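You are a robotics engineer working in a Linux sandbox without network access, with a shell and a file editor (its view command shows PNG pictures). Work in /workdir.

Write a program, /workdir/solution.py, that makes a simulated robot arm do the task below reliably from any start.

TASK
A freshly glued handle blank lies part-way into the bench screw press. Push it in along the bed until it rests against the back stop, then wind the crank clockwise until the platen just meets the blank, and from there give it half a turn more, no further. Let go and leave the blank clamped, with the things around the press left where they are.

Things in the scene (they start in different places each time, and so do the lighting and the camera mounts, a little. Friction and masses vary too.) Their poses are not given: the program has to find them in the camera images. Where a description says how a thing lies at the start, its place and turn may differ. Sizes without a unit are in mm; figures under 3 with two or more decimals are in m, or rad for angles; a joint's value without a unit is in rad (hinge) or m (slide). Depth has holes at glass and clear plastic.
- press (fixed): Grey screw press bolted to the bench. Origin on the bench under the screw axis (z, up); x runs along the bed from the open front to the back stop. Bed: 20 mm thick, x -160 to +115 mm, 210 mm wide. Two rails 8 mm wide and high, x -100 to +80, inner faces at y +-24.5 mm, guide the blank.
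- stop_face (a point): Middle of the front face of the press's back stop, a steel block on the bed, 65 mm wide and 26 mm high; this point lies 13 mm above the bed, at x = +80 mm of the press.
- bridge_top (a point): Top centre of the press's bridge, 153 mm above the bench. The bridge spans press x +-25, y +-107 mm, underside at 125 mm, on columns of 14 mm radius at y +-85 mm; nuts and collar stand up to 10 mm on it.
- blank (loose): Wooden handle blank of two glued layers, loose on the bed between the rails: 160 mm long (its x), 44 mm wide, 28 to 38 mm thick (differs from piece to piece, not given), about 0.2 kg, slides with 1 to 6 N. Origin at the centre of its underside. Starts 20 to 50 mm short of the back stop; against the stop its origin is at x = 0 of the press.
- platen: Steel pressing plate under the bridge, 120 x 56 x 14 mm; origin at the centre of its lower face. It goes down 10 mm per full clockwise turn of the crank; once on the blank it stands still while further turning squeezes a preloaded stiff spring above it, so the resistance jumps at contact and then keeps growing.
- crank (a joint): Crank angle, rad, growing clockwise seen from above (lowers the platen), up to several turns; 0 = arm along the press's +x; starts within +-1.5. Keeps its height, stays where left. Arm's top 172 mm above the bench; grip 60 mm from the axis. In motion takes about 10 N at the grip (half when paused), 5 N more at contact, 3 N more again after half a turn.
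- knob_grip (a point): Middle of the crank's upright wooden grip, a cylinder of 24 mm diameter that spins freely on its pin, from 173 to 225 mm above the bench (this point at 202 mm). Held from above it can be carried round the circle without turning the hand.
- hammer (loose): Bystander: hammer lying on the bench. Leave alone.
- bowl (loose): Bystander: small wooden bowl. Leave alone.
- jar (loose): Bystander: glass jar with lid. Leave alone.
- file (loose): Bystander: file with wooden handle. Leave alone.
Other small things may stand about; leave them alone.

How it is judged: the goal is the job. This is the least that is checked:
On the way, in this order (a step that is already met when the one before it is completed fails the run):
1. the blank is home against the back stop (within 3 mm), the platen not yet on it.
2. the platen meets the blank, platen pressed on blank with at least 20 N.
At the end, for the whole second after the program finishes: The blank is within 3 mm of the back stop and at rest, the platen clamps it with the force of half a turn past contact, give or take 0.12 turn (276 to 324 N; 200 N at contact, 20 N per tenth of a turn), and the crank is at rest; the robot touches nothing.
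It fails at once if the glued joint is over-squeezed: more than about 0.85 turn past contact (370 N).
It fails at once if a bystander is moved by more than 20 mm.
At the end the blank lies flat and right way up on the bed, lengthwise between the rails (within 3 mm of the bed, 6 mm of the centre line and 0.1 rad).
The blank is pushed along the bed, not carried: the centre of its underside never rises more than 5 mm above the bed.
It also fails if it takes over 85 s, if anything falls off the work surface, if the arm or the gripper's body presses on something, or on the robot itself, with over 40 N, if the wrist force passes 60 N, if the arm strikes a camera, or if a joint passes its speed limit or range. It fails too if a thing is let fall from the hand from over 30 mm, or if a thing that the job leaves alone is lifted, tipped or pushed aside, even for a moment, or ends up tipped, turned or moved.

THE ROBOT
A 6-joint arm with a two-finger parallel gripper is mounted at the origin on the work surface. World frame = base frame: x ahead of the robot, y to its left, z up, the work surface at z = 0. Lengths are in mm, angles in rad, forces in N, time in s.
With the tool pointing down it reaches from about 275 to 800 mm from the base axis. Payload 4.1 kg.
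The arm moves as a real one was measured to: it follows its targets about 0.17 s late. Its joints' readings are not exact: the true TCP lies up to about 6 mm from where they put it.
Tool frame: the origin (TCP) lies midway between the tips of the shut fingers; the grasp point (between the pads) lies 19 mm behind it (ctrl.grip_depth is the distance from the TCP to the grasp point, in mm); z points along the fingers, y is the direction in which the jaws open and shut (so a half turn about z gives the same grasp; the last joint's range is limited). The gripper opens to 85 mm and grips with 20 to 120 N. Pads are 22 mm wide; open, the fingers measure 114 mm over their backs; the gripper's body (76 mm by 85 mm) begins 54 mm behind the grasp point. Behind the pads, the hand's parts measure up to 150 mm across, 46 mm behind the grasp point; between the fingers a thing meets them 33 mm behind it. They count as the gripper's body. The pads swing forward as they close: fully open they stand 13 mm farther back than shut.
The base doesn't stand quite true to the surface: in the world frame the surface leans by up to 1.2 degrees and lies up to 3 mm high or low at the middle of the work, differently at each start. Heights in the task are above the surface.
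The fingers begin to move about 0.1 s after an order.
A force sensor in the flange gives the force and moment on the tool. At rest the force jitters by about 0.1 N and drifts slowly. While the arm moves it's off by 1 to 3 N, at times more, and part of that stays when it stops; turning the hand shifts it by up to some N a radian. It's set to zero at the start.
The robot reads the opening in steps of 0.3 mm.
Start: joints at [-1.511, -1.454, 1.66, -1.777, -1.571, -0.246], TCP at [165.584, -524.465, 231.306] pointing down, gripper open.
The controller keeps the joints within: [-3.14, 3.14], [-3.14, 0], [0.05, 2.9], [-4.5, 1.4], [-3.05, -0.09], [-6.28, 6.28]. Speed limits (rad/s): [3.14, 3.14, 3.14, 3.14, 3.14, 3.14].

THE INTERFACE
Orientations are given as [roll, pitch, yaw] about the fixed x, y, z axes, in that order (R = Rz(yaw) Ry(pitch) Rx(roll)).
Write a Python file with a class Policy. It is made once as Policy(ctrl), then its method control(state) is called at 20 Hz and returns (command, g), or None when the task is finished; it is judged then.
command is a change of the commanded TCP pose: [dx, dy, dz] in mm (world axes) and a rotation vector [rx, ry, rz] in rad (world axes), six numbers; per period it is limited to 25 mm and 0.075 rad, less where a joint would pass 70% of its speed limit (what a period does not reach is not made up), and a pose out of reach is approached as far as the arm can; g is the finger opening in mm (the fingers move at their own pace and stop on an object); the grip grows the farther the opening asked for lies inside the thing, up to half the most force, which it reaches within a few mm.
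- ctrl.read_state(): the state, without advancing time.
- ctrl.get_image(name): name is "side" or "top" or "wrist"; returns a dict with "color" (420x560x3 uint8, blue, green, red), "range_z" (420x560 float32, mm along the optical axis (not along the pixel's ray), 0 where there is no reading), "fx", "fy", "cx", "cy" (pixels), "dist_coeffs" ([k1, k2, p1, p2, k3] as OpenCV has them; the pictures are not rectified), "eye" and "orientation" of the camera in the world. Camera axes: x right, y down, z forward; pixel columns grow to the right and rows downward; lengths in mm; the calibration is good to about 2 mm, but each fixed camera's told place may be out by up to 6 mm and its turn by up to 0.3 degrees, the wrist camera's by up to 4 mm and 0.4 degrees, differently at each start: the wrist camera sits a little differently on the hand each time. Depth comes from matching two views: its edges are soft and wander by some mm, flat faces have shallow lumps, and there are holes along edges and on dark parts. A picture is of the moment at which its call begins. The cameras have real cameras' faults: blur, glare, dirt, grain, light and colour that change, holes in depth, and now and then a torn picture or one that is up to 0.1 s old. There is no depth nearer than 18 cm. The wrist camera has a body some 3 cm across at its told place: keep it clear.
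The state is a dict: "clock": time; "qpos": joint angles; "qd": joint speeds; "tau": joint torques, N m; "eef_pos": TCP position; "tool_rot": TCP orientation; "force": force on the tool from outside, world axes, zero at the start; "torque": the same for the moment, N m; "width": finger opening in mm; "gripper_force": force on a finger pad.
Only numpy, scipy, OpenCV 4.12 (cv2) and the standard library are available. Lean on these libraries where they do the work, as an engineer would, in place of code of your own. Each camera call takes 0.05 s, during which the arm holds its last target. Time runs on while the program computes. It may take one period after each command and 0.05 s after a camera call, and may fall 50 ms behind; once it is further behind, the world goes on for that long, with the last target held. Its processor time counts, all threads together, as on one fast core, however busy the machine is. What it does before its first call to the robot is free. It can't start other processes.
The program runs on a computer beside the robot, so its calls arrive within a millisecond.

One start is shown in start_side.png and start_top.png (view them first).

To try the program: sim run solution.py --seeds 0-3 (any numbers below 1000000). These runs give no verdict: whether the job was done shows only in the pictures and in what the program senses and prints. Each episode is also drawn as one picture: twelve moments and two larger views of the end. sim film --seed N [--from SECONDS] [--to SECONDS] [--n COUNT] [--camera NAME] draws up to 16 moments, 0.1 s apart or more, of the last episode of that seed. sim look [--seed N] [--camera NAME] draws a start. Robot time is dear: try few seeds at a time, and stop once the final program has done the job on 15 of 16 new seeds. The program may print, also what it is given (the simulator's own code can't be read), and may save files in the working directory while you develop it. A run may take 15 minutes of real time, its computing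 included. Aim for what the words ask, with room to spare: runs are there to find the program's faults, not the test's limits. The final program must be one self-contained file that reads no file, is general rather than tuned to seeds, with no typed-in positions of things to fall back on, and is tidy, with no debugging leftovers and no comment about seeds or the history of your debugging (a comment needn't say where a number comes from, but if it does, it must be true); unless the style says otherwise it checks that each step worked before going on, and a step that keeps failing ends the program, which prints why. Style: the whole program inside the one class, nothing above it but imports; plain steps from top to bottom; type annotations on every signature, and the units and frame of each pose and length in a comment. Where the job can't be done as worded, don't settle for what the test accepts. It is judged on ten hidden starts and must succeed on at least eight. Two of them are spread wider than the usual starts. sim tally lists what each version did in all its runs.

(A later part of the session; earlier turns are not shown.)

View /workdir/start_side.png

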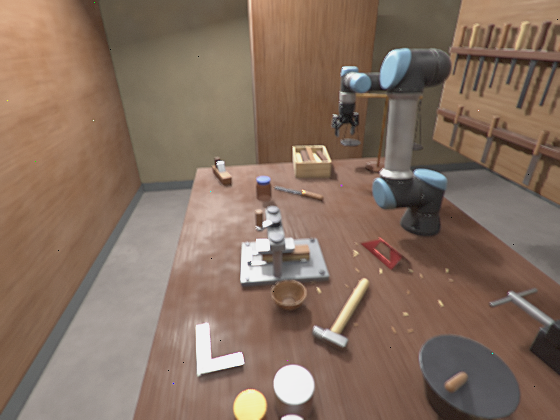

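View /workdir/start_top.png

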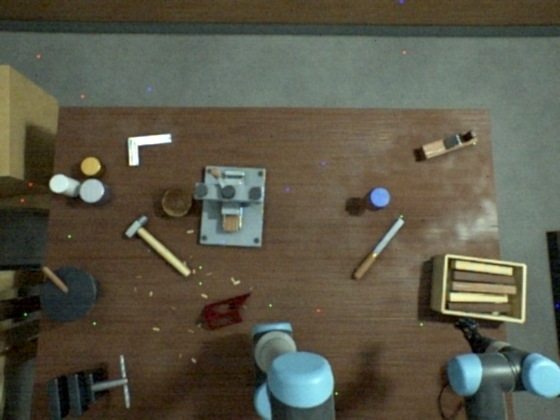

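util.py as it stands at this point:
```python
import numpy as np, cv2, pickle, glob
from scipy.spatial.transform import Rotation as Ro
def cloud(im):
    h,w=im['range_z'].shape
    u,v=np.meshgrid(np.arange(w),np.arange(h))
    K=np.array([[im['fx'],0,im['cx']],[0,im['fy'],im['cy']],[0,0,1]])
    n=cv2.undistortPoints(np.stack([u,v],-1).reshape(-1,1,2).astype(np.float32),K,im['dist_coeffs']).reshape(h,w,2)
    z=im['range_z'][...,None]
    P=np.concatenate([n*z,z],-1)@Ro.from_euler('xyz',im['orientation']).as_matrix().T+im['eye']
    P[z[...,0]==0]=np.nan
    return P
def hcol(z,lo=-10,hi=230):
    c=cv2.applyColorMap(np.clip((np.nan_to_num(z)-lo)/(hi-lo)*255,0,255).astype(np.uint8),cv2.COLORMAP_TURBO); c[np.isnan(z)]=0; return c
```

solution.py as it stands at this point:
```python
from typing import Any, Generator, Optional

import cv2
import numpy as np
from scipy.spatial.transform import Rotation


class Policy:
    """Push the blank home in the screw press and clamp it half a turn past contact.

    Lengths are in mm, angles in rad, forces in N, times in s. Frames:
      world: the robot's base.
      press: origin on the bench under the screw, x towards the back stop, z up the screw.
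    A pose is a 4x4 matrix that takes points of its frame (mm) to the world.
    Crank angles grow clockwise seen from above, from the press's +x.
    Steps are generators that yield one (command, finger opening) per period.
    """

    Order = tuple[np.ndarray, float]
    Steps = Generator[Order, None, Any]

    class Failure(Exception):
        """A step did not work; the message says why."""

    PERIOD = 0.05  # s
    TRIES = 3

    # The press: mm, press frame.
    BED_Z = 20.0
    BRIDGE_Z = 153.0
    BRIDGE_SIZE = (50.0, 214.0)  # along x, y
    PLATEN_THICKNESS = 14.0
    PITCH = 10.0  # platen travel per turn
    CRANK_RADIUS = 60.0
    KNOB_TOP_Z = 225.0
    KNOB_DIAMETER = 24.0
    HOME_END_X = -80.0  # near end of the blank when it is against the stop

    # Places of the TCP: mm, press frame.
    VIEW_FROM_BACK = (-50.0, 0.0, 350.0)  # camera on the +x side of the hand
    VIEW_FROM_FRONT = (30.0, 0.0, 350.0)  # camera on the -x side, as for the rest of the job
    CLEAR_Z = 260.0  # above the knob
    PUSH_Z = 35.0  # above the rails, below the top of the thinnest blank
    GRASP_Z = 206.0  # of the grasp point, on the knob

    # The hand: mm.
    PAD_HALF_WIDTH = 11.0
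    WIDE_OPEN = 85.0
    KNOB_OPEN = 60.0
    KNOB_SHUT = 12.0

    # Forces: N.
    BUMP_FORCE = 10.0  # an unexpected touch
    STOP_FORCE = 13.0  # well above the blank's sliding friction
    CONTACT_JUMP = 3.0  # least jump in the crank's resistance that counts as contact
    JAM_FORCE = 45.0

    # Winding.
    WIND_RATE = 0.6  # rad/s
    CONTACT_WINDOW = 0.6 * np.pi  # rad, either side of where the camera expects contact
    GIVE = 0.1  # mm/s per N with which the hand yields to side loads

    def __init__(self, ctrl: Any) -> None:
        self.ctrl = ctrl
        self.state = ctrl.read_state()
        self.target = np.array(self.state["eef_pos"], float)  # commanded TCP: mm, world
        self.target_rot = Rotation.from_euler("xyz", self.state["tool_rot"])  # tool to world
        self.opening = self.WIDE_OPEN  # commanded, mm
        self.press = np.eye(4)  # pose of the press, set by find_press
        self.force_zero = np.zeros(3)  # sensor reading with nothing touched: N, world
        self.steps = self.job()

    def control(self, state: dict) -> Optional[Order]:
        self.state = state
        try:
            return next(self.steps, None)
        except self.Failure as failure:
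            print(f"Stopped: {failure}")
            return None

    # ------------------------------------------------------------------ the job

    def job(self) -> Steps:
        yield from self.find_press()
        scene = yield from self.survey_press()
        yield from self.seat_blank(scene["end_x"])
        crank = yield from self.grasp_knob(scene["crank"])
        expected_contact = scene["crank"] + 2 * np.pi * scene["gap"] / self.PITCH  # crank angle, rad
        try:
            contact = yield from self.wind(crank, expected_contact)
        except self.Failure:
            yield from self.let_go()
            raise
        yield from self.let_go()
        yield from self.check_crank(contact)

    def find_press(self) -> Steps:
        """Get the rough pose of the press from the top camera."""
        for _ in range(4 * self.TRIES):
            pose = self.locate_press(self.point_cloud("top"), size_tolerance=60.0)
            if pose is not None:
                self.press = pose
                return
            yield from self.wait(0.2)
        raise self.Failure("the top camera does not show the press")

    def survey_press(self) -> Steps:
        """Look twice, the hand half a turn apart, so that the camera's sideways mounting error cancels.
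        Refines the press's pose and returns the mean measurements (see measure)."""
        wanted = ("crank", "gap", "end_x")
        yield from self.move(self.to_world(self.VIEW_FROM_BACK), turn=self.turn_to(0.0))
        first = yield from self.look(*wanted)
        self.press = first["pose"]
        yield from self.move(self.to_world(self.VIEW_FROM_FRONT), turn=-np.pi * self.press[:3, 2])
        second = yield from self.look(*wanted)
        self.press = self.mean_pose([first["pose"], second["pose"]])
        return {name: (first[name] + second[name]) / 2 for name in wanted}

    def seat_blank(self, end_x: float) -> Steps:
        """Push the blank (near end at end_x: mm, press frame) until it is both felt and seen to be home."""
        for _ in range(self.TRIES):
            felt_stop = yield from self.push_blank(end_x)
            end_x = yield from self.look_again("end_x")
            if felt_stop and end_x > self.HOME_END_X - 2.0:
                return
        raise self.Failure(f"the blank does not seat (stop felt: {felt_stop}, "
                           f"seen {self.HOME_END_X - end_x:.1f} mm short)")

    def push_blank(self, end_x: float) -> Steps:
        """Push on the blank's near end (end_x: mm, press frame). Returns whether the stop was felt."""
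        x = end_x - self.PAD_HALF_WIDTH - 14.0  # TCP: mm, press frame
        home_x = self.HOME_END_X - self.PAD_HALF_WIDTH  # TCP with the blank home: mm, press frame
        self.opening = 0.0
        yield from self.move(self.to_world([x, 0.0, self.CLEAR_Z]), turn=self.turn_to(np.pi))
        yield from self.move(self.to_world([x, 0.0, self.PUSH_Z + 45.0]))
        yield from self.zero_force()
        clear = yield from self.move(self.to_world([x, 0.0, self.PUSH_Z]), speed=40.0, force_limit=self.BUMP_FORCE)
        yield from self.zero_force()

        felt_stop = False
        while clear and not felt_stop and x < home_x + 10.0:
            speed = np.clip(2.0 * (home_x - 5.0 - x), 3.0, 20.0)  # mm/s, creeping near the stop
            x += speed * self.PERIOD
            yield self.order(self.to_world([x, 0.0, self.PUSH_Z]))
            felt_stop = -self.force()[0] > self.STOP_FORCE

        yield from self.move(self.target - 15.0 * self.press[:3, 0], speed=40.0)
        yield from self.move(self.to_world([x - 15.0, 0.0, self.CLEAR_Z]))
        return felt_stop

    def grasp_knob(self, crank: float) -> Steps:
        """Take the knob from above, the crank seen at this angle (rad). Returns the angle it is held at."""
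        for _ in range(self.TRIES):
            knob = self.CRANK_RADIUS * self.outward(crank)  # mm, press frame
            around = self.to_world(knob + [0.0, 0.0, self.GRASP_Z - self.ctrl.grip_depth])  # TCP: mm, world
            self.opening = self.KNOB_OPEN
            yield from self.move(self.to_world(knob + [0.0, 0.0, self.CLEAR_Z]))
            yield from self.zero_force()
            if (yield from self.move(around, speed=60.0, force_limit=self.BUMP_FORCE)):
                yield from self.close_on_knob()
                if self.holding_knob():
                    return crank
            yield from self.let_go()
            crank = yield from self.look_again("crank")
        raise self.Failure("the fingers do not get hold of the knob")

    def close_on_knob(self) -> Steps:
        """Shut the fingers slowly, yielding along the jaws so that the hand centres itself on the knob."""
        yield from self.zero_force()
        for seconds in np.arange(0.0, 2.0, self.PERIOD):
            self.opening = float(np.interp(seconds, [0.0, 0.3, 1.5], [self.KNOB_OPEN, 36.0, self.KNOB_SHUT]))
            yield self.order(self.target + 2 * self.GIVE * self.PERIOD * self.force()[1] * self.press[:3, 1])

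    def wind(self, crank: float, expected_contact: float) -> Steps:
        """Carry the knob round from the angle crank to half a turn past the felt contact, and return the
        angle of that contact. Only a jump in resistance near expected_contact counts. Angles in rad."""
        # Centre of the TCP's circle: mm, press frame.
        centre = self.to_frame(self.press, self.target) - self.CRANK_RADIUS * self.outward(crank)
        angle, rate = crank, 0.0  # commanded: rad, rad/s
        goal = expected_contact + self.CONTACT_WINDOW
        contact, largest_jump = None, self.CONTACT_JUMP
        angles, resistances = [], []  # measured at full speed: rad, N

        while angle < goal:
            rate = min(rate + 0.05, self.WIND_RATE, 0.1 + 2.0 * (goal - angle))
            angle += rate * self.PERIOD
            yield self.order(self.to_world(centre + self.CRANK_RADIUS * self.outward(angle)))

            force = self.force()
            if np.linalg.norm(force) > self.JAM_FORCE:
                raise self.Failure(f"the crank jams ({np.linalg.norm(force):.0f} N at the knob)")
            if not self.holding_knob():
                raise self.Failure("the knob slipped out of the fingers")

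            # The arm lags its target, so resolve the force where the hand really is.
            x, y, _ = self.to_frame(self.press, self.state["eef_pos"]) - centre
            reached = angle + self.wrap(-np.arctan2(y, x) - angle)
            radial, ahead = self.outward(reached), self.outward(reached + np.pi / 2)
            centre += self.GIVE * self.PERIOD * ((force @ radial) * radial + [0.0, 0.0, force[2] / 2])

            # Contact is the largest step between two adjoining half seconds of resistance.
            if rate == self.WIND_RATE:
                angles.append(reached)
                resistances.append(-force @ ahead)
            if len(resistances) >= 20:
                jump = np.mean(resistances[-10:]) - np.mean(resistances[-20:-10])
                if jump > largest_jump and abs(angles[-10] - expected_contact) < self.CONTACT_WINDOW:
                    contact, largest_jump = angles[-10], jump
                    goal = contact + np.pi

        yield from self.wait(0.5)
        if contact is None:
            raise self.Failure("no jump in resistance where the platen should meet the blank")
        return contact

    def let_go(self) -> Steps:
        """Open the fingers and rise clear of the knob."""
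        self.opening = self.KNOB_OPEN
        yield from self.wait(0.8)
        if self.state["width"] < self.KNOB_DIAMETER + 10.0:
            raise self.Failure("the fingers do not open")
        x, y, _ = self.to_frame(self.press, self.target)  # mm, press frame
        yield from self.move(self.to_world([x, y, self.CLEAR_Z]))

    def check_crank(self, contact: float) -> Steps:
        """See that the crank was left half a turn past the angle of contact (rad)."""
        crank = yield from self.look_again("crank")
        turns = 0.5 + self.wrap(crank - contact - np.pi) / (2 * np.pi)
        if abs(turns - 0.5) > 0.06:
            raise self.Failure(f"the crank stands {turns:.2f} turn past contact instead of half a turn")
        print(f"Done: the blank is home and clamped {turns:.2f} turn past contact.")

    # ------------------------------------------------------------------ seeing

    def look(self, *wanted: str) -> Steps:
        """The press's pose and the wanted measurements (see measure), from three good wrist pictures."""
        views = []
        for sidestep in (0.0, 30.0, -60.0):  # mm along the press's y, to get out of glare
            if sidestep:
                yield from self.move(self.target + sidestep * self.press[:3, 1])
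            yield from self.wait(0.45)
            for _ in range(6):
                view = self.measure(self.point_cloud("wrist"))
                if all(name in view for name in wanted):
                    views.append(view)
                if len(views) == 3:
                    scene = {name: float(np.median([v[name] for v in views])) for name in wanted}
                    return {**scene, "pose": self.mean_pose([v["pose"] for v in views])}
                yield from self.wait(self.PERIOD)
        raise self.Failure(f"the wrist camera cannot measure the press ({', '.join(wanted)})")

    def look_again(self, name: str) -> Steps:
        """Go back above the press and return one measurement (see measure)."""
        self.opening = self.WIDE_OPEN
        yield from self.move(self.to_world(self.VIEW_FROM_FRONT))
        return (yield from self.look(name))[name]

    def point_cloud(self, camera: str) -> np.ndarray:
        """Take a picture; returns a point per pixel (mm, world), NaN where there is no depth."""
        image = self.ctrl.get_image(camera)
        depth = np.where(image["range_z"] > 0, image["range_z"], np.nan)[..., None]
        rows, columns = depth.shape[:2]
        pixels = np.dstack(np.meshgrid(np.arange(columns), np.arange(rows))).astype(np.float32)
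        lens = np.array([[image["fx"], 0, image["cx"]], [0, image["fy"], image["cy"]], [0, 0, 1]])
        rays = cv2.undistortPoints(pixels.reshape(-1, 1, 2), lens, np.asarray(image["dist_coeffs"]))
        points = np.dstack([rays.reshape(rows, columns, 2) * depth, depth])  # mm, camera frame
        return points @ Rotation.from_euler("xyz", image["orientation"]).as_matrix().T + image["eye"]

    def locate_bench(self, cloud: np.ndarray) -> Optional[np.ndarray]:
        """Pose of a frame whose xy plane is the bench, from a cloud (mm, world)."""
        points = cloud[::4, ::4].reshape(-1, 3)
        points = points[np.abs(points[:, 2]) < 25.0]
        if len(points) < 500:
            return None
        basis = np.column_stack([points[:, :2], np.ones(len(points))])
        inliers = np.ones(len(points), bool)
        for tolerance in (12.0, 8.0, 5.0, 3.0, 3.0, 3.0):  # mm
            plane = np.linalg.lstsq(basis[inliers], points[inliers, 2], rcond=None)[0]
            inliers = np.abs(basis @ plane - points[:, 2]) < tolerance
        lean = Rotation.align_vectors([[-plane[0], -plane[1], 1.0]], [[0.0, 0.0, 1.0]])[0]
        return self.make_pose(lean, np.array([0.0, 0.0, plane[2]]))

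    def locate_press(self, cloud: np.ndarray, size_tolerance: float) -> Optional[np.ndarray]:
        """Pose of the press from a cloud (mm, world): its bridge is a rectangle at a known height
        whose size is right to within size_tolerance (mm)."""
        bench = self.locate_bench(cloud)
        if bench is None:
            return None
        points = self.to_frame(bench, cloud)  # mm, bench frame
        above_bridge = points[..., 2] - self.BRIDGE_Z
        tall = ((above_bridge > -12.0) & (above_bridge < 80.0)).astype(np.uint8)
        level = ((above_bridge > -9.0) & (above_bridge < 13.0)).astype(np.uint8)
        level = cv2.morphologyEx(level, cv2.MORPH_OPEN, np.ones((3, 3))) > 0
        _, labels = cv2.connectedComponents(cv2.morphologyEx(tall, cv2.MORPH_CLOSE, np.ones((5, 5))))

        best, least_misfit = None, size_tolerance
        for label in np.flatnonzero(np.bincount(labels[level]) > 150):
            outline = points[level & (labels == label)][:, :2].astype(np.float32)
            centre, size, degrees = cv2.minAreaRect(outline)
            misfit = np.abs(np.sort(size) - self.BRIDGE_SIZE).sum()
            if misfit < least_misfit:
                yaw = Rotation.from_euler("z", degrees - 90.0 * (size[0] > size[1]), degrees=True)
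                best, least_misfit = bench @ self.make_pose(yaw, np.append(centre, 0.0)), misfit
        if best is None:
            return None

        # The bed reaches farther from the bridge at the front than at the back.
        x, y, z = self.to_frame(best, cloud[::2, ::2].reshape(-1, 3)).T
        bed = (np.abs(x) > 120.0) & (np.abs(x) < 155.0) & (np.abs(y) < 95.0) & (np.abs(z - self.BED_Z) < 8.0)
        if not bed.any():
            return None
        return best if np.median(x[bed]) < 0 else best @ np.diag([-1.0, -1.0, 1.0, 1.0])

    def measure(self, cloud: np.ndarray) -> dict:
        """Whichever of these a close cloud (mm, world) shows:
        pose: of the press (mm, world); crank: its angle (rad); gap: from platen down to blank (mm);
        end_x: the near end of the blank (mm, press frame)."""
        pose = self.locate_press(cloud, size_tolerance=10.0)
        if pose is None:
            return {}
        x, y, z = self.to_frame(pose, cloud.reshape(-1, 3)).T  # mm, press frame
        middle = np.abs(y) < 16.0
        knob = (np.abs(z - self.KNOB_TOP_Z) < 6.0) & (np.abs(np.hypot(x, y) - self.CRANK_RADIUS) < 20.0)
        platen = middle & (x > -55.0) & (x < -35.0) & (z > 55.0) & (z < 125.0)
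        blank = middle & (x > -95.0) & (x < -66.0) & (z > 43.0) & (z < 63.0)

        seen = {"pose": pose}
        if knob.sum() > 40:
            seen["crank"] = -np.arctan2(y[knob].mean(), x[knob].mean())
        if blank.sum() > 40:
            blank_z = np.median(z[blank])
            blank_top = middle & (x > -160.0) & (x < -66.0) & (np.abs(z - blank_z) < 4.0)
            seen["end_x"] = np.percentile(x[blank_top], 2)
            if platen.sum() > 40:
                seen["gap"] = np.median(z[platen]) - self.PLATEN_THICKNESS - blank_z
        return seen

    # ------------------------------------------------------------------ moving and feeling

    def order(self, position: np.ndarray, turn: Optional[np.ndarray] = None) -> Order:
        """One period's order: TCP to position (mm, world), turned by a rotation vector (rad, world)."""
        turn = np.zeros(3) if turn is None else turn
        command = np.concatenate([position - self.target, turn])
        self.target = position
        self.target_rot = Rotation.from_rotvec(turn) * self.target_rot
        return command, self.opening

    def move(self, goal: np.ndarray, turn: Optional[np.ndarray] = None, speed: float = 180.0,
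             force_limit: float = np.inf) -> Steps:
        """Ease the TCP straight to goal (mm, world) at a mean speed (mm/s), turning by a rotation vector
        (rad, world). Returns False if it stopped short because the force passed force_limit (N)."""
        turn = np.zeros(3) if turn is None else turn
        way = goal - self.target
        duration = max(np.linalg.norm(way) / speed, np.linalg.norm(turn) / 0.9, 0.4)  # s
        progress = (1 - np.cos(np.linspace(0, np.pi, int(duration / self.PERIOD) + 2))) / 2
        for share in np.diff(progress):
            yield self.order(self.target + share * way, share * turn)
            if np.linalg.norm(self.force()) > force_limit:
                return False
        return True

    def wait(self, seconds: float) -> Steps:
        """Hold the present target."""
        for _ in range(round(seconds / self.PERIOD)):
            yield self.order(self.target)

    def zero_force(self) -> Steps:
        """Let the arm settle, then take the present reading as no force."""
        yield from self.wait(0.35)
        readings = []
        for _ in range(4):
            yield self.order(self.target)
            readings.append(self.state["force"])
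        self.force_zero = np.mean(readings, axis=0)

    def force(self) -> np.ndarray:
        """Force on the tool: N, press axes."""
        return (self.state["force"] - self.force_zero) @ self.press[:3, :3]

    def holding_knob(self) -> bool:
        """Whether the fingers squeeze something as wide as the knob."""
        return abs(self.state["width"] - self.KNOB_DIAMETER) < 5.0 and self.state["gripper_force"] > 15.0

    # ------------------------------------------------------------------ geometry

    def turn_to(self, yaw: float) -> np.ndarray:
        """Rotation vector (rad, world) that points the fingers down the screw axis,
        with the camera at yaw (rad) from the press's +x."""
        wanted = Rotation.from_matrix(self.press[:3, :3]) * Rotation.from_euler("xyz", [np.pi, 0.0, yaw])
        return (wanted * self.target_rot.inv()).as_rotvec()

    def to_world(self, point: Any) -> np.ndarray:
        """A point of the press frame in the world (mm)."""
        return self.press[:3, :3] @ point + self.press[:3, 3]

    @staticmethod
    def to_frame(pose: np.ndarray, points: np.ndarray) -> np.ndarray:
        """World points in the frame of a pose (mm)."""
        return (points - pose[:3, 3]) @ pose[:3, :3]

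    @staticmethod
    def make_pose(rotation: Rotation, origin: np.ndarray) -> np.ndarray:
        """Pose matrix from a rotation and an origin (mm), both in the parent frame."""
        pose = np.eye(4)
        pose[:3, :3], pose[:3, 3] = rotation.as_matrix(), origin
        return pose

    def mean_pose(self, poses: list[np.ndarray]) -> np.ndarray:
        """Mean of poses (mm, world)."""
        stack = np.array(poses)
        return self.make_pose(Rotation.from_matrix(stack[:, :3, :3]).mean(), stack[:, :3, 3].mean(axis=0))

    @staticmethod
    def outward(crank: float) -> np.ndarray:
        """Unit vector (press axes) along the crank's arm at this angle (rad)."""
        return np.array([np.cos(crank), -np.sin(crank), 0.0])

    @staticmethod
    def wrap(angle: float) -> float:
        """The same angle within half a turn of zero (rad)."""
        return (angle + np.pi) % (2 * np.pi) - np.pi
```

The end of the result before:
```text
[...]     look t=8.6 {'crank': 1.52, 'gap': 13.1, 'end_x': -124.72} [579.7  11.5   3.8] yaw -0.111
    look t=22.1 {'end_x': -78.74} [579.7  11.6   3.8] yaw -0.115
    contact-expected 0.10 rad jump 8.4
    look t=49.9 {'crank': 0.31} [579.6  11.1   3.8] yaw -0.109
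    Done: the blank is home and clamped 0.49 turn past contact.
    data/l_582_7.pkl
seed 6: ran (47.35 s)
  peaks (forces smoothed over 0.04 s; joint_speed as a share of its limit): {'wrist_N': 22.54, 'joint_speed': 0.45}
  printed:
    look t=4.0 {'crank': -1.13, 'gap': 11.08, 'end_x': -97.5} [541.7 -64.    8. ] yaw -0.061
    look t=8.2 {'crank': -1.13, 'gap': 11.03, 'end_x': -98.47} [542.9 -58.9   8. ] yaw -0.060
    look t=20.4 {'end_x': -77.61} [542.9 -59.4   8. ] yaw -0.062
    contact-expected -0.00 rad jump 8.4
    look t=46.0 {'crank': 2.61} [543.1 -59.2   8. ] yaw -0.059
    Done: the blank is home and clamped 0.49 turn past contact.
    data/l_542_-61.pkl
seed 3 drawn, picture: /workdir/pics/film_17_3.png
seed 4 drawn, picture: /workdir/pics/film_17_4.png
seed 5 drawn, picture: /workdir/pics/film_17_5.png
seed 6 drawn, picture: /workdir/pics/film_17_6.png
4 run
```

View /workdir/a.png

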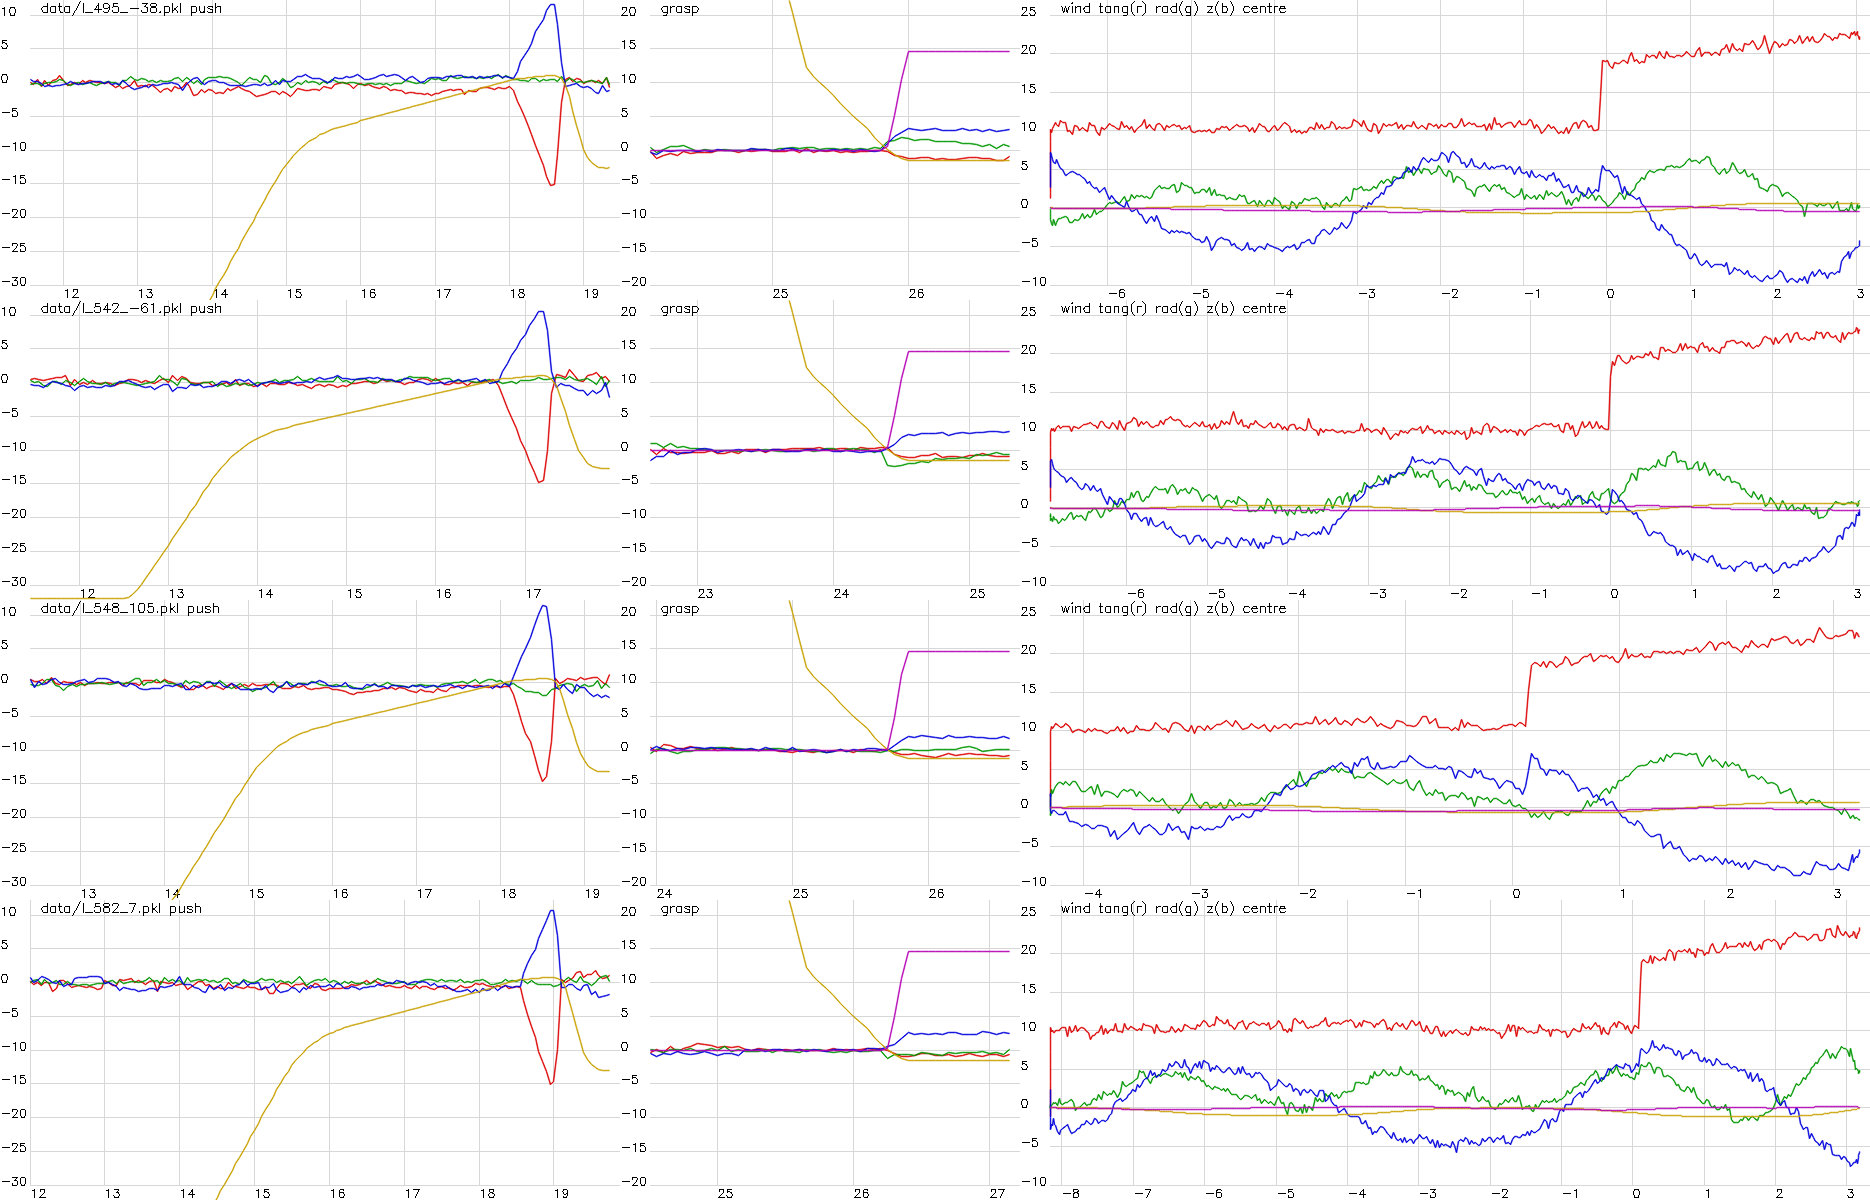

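```bash
cd /workdir; cat > t.py <<'E'
from util import *
import time
src=open('solution.py').read()
for k in (5,15):
    ns={}; exec(src.replace("np.ones((5, 5))","np.ones((%d, %d))"%(k,k)),ns); p=ns['Policy'].__new__(ns['Policy'])
    rng=np.random.default_rng(0); bad=0;n=0;worst=[0,0]
    for f in sorted(glob.glob('data/[pq]_*')):
        P=cloud(pickle.load(open(f,'rb'))['top']); T=p.locate_press(P,60)
        L=p.to_frame(T,P); v,u=np.nonzero((np.abs(L[...,2]-155)<10)&(np.hypot(L[...,0],L[...,1])<120))
        for i in range(15):
            h=np.zeros(P.shape[:2],np.uint8)
            for j in rng.integers(len(u),size=2): cv2.circle(h,(int(u[j]),int(v[j])),int(rng.integers(4,10)),1,-1)
            R=Ro.from_euler('z',rng.uniform(-3,3)).as_matrix(); Q=P@R.T; Q[h>0]=np.nan
            U=p.locate_press(Q,60); n+=1
            if U is None: bad+=1
            else: worst=np.maximum(worst,[np.linalg.norm(R.T@U[:3,3]-T[:3,3]),np.linalg.norm(R.T@U[:3,0]-T[:3,0])])
    print(k,bad,n,worst)
E
python3 t.py
```

```text
5 31 150 [23.35820537  0.0857736 ]
15 8 150 [23.35820537  0.0857736 ]
```

```bash
cd /workdir; python3 - <<'E'
s=open('solution.py').read()
a="        _, labels = cv2.connectedComponents(cv2.morphologyEx(tall, cv2.MORPH_CLOSE, np.ones((5, 5))))\n"
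assert a in s
s=s.replace(a,"        _, labels = cv2.connectedComponents(cv2.dilate(tall, np.ones((19, 19))))  # joined across holes\n")
open('solution.py','w').write(s)
E
python3 t.py | tail -1; sim run solution.py --seeds 100-103
```

```text
15 7 150 [23.35820537  0.0857736 ]
seed 100: ran (47.2 s)
  peaks (forces smoothed over 0.04 s; joint_speed as a share of its limit): {'wrist_N': 22.57, 'joint_speed': 0.45}
  printed:
    Done: the blank is home and clamped 0.49 turn past contact.
seed 101: ran (44.95 s)
  peaks (forces smoothed over 0.04 s; joint_speed as a share of its limit): {'wrist_N': 24.42, 'joint_speed': 0.45}
  printed:
    Done: the blank is home and clamped 0.49 turn past contact.
seed 102: ran (44.7 s)
  peaks (forces smoothed over 0.04 s; joint_speed as a share of its limit): {'wrist_N': 23.92, 'joint_speed': 0.44}
  printed:
    Done: the blank is home and clamped 0.49 turn past contact.
seed 103: ran (45.5 s)
  peaks (forces smoothed over 0.04 s; joint_speed as a share of its limit): {'wrist_N': 23.17, 'joint_speed': 0.45}
  printed:
    Done: the blank is home and clamped 0.49 turn past contact.
seed 100 drawn, picture: /workdir/pics/film_21_100.png
seed 101 drawn, picture: /workdir/pics/film_21_101.png
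seed 102 drawn, picture: /workdir/pics/film_21_102.png
seed 103 drawn, picture: /workdir/pics/film_21_103.png
4 run
```

```bash
cd /workdir; sim run solution.py --seeds 104-109 | grep -v drawn
```

View /workdir/pics/film_21_101.png

```text
seed 104: ran (46.1 s)
  peaks (forces smoothed over 0.04 s; joint_speed as a share of its limit): {'wrist_N': 24.45, 'joint_speed': 0.44}
  printed:
    Done: the blank is home and clamped 0.49 turn past contact.
seed 105: ran (49.15 s)
  peaks (forces smoothed over 0.04 s; joint_speed as a share of its limit): {'wrist_N': 23.7, 'joint_speed': 0.44}
  printed:
    Done: the blank is home and clamped 0.49 turn past contact.
seed 106: ran (51.55 s)
  peaks (forces smoothed over 0.04 s; joint_speed as a share of its limit): {'wrist_N': 23.97, 'joint_speed': 0.45}
  printed:
    Done: the blank is home and clamped 0.49 turn past contact.
seed 107: ran (49.85 s)
  peaks (forces smoothed over 0.04 s; joint_speed as a share of its limit): {'wrist_N': 22.56, 'joint_speed': 0.45}
  printed:
    Done: the blank is home and clamped 0.49 turn past contact.
seed 108: ran (48.5 s)
  peaks (forces smoothed over 0.04 s; joint_speed as a share of its limit): {'wrist_N': 25.0, 'joint_speed': 0.45}
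  printed:
    Done: the blank is home and clamped 0.49 turn past contact.
seed 109: ran (45.65 s)
  peaks (forces smoothed over 0.04 s; joint_speed as a share of its limit): {'wrist_N': 26.04, 'joint_speed': 0.44}
  printed:
    Done: the blank is home and clamped 0.49 turn past contact.
6 run
```

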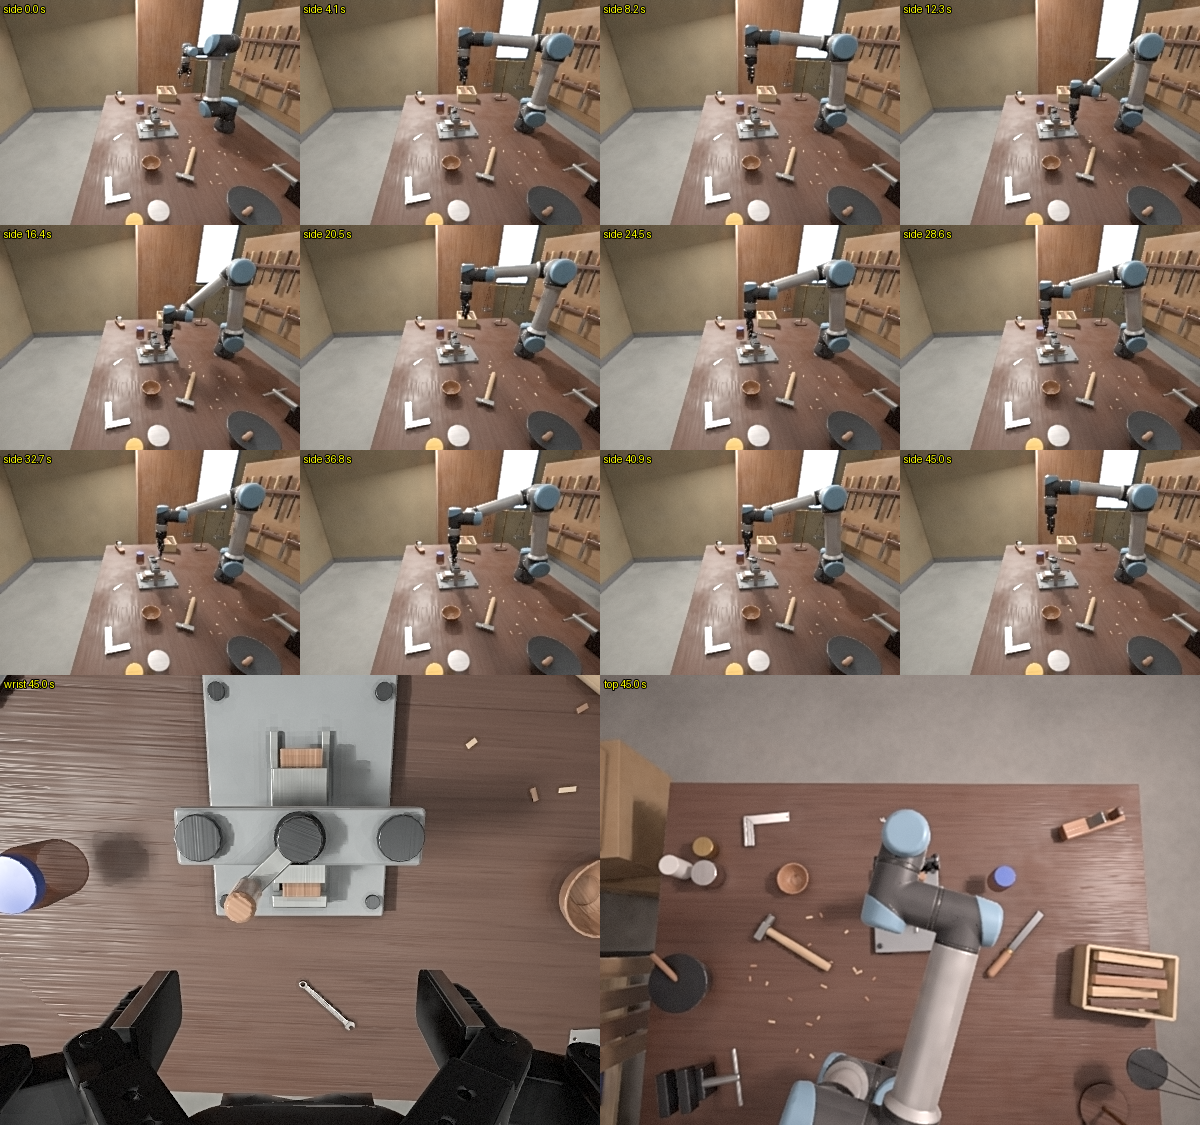

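```bash
cd /workdir; sim run solution.py --seeds 110-115 | grep -v drawn; sim tally
python3 - <<'E'
import cv2,glob,numpy as np
t=[cv2.imread(sorted(glob.glob('pics/film_*_%d.png'%s))[-1])[675:955,130:470] for s in range(100,116)]
cv2.imwrite('a.png',np.vstack([np.hstack(t[i:i+4]) for i in range(0,16,4)]))
import ast
T=ast.parse(open('solution.py').read()); print([type(n).__name__ for n in T.body])
print([f.name for f in ast.walk(T) if isinstance(f,ast.FunctionDef) and (f.returns is None or any(a.annotation is None and a.arg!='self' for a in f.args.args))])
E
grep -n -i "dbg\|seed\|open(" solution.py; sed -n 1,150p solution.py
```

View /workdir/a.png

```text
seed 110: ran (52.7 s)
  peaks (forces smoothed over 0.04 s; joint_speed as a share of its limit): {'wrist_N': 23.11, 'joint_speed': 0.45}
  printed:
    Done: the blank is home and clamped 0.49 turn past contact.
seed 111: ran (51.1 s)
  peaks (forces smoothed over 0.04 s; joint_speed as a share of its limit): {'wrist_N': 23.66, 'joint_speed': 0.46}
  printed:
    Done: the blank is home and clamped 0.49 turn past contact.
seed 112: ran (50.6 s)
  peaks (forces smoothed over 0.04 s; joint_speed as a share of its limit): {'wrist_N': 23.05, 'joint_speed': 0.44}
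  printed:
    Done: the blank is home and clamped 0.49 turn past contact.
seed 113: ran (51.55 s)
  peaks (forces smoothed over 0.04 s; joint_speed as a share of its limit): {'wrist_N': 23.42, 'joint_speed': 0.45}
  printed:
    Done: the blank is home and clamped 0.49 turn past contact.
seed 114: ran (45.1 s)
  peaks (forces smoothed over 0.04 s; joint_speed as a share of its limit): {'wrist_N': 24.57, 'joint_speed': 0.46}
  printed:
    Done: the blank is home and clamped 0.49 turn past contact.
seed 115: ran (52.35 s)
  peaks (forces smoothed over 0.04 s; joint_speed as a share of its limit): {'wrist_N': 23.15, 'joint_speed': 0.45}
  printed:
    Done: the blank is home and clamped 0.49 turn past contact.
6 run
version 1, probe.py: 6 runs, on seeds 0-5; peak wrist force 0 N, highest fall 0 mm, largest shift of a thing to be left alone 0 mm
version 2, probe2.py: 4 runs, on seeds 0-3; peak wrist force 1 N, highest fall 0 mm, largest shift of a thing to be left alone 0 mm
version 3, dbg.py: 3 runs, on seeds 0-2; peak wrist force 25 N, highest fall 0 mm, largest shift of a thing to be left alone 0 mm
version 4, dbg.py: 4 runs, on seeds 3-6; peak wrist force 25 N, highest fall 0 mm, largest shift of a thing to be left alone 0 mm
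version 5, solution.py as it stands: 16 runs, on seeds 100-115; peak wrist force 26 N, highest fall 0 mm, largest shift of a thing to be left alone 0 mm
['ImportFrom', 'Import', 'Import', 'ImportFrom', 'ClassDef']
[]
from typing import Any, Generator, Optional

import cv2
import numpy as np
from scipy.spatial.transform import Rotation


class Policy:
    """Push the blank home in the screw press and clamp it half a turn past contact.

    Lengths are in mm, angles in rad, forces in N, times in s. Frames:
      world: the robot's base.
      press: origin on the bench under the screw, x towards the back stop, z up the screw.
    A pose is a 4x4 matrix that takes points of its frame (mm) to the world.
    Crank angles grow clockwise seen from above, from the press's +x.
    Steps are generators that yield one (command, finger opening) per period.
    """

    Order = tuple[np.ndarray, float]
    Steps = Generator[Order, None, Any]

    class Failure(Exception):
        """A step did not work; the message says why."""

    PERIOD = 0.05  # s
    TRIES = 3

    # The press: mm, press frame.
    BED_Z = 20.0
    BRIDGE_Z = 153.0
    BRIDGE_SIZE = (50.0, 214.0)  # along x, y
    PLATEN_THICKNESS = 14.0
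    PITCH = 10.0  # platen travel per turn
    CRANK_RADIUS = 60.0
    KNOB_TOP_Z = 225.0
    KNOB_DIAMETER = 24.0
    HOME_END_X = -80.0  # near end of the blank when it is against the stop

    # Places of the TCP: mm, press frame.
    VIEW_FROM_BACK = (-50.0, 0.0, 350.0)  # camera on the +x side of the hand
    VIEW_FROM_FRONT = (30.0, 0.0, 350.0)  # camera on the -x side, as for the rest of the job
    CLEAR_Z = 260.0  # above the knob
    PUSH_Z = 35.0  # above the rails, below the top of the thinnest blank
    GRASP_Z = 206.0  # of the grasp point, on the knob

    # The hand: mm.
    PAD_HALF_WIDTH = 11.0
    WIDE_OPEN = 85.0
    KNOB_OPEN = 60.0
    KNOB_SHUT = 12.0

    # Forces: N.
    BUMP_FORCE = 10.0  # an unexpected touch
    STOP_FORCE = 13.0  # well above the blank's sliding friction
    CONTACT_JUMP = 3.0  # least jump in the crank's resistance that counts as contact
    JAM_FORCE = 45.0

    # Winding.
    WIND_RATE = 0.6  # rad/s
    CONTACT_WINDOW = 0.6 * np.pi  # rad, either side of where the camera expects contact
    GIVE = 0.1  # mm/s per N with which the hand yields to side loads

    def __init__(self, ctrl: Any) -> None:
        self.ctrl = ctrl
        self.state = ctrl.read_state()
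        self.target = np.array(self.state["eef_pos"], float)  # commanded TCP: mm, world
        self.target_rot = Rotation.from_euler("xyz", self.state["tool_rot"])  # tool to world
        self.opening = self.WIDE_OPEN  # commanded, mm
        self.press = np.eye(4)  # pose of the press, set by find_press
        self.force_zero = np.zeros(3)  # sensor reading with nothing touched: N, world
        self.steps = self.job()

    def control(self, state: dict) -> Optional[Order]:
        self.state = state
        try:
            return next(self.steps, None)
        except self.Failure as failure:
            print(f"Stopped: {failure}")
            return None

    # ------------------------------------------------------------------ the job

    def job(self) -> Steps:
        yield from self.find_press()
        scene = yield from self.survey_press()
        yield from self.seat_blank(scene["end_x"])
        crank = yield from self.grasp_knob(scene["crank"])
        expected_contact = scene["crank"] + 2 * np.pi * scene["gap"] / self.PITCH  # crank angle, rad
        try:
            contact = yield from self.wind(crank, expected_contact)
        except self.Failure:
            yield from self.let_go()
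            raise
        yield from self.let_go()
        yield from self.check_crank(contact)

    def find_press(self) -> Steps:
        """Get the rough pose of the press from the top camera."""
        for _ in range(4 * self.TRIES):
            pose = self.locate_press(self.point_cloud("top"), size_tolerance=60.0)
            if pose is not None:
                self.press = pose
                return
            yield from self.wait(0.2)
        raise self.Failure("the top camera does not show the press")

    def survey_press(self) -> Steps:
        """Look twice, the hand half a turn apart, so that the camera's sideways mounting error cancels.
        Refines the press's pose and returns the mean measurements (see measure)."""
        wanted = ("crank", "gap", "end_x")
        yield from self.move(self.to_world(self.VIEW_FROM_BACK), turn=self.turn_to(0.0))
        first = yield from self.look(*wanted)
        self.press = first["pose"]
        yield from self.move(self.to_world(self.VIEW_FROM_FRONT), turn=-np.pi * self.press[:3, 2])
        second = yield from self.look(*wanted)
        self.press = self.mean_pose([first["pose"], second["pose"]])
        return {name: (first[name] + second[name]) / 2 for name in wanted}

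    def seat_blank(self, end_x: float) -> Steps:
        """Push the blank (near end at end_x: mm, press frame) until it is both felt and seen to be home."""
        for _ in range(self.TRIES):
            felt_stop = yield from self.push_blank(end_x)
            end_x = yield from self.look_again("end_x")
            if felt_stop and end_x > self.HOME_END_X - 2.0:
                return
        raise self.Failure(f"the blank does not seat (stop felt: {felt_stop}, "
                           f"seen {self.HOME_END_X - end_x:.1f} mm short)")

    def push_blank(self, end_x: float) -> Steps:
        """Push on the blank's near end (end_x: mm, press frame). Returns whether the stop was felt."""
        x = end_x - self.PAD_HALF_WIDTH - 14.0  # TCP: mm, press frame
        home_x = self.HOME_END_X - self.PAD_HALF_WIDTH  # TCP with the blank home: mm, press frame
        self.opening = 0.0
        yield from self.move(self.to_world([x, 0.0, self.CLEAR_Z]), turn=self.turn_to(np.pi))
        yield from self.move(self.to_world([x, 0.0, self.PUSH_Z + 45.0]))
        yield from self.zero_force()
        clear = yield from self.move(self.to_world([x, 0.0, self.PUSH_Z]), speed=40.0, force_limit=self.BUMP_FORCE)
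        yield from self.zero_force()

        felt_stop = False
        while clear and not felt_stop and x < home_x + 10.0:
            speed = np.clip(2.0 * (home_x - 5.0 - x), 3.0, 20.0)  # mm/s, creeping near the stop
            x += speed * self.PERIOD
            yield self.order(self.to_world([x, 0.0, self.PUSH_Z]))
            felt_stop = -self.force()[0] > self.STOP_FORCE

        yield from self.move(self.target - 15.0 * self.press[:3, 0], speed=40.0)
        yield from self.move(self.to_world([x - 15.0, 0.0, self.CLEAR_Z]))
        return felt_stop
```

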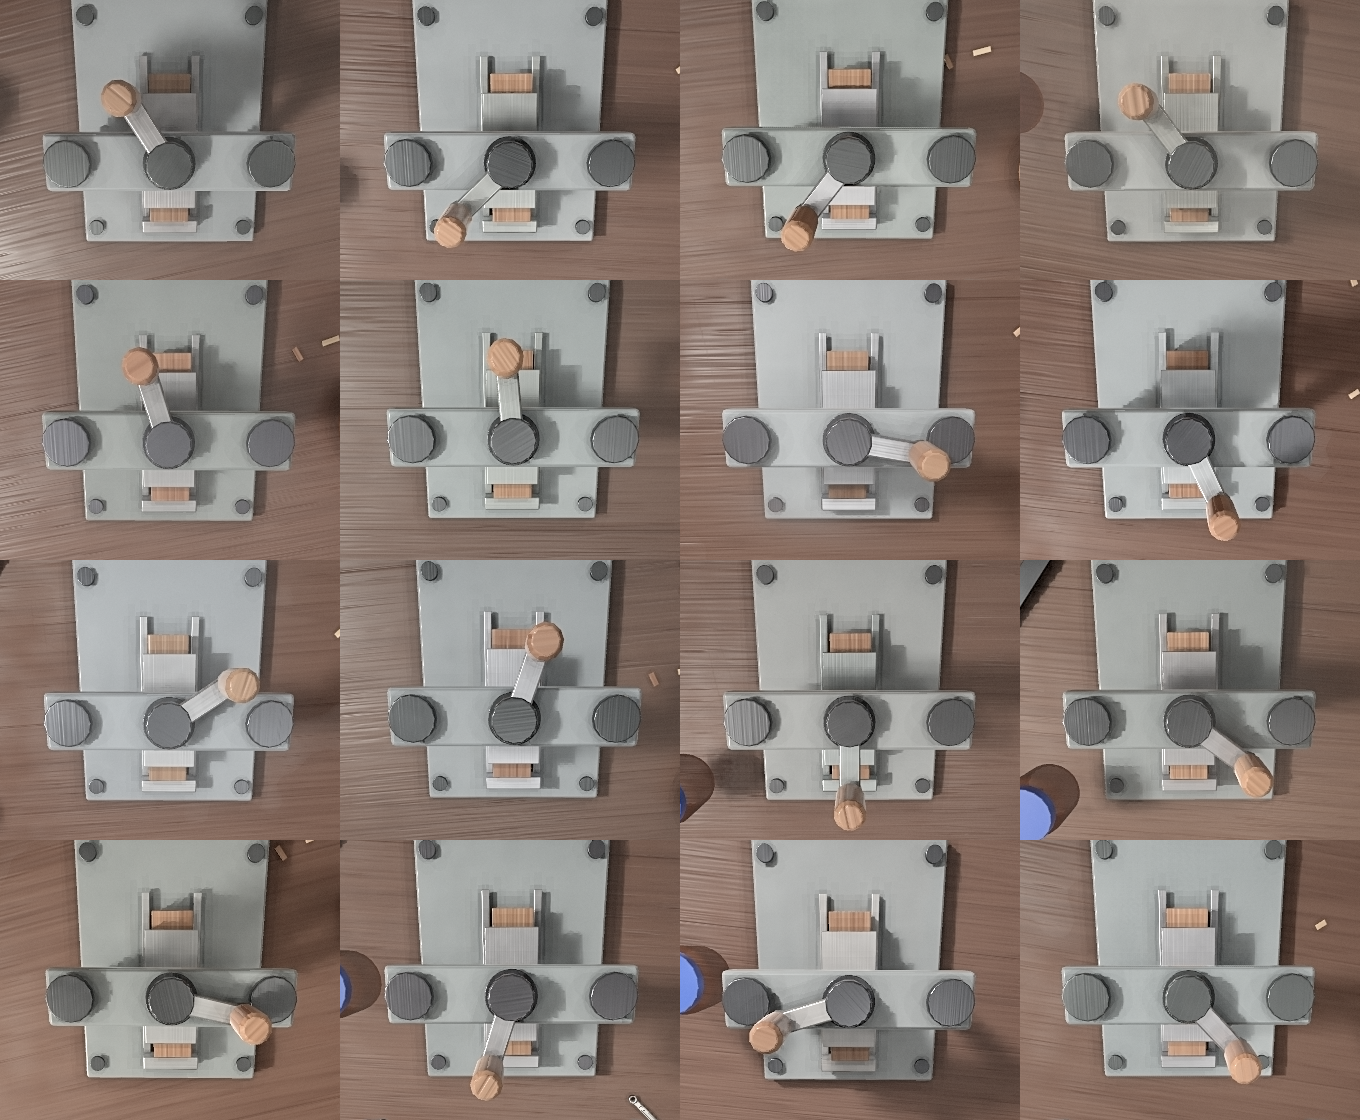

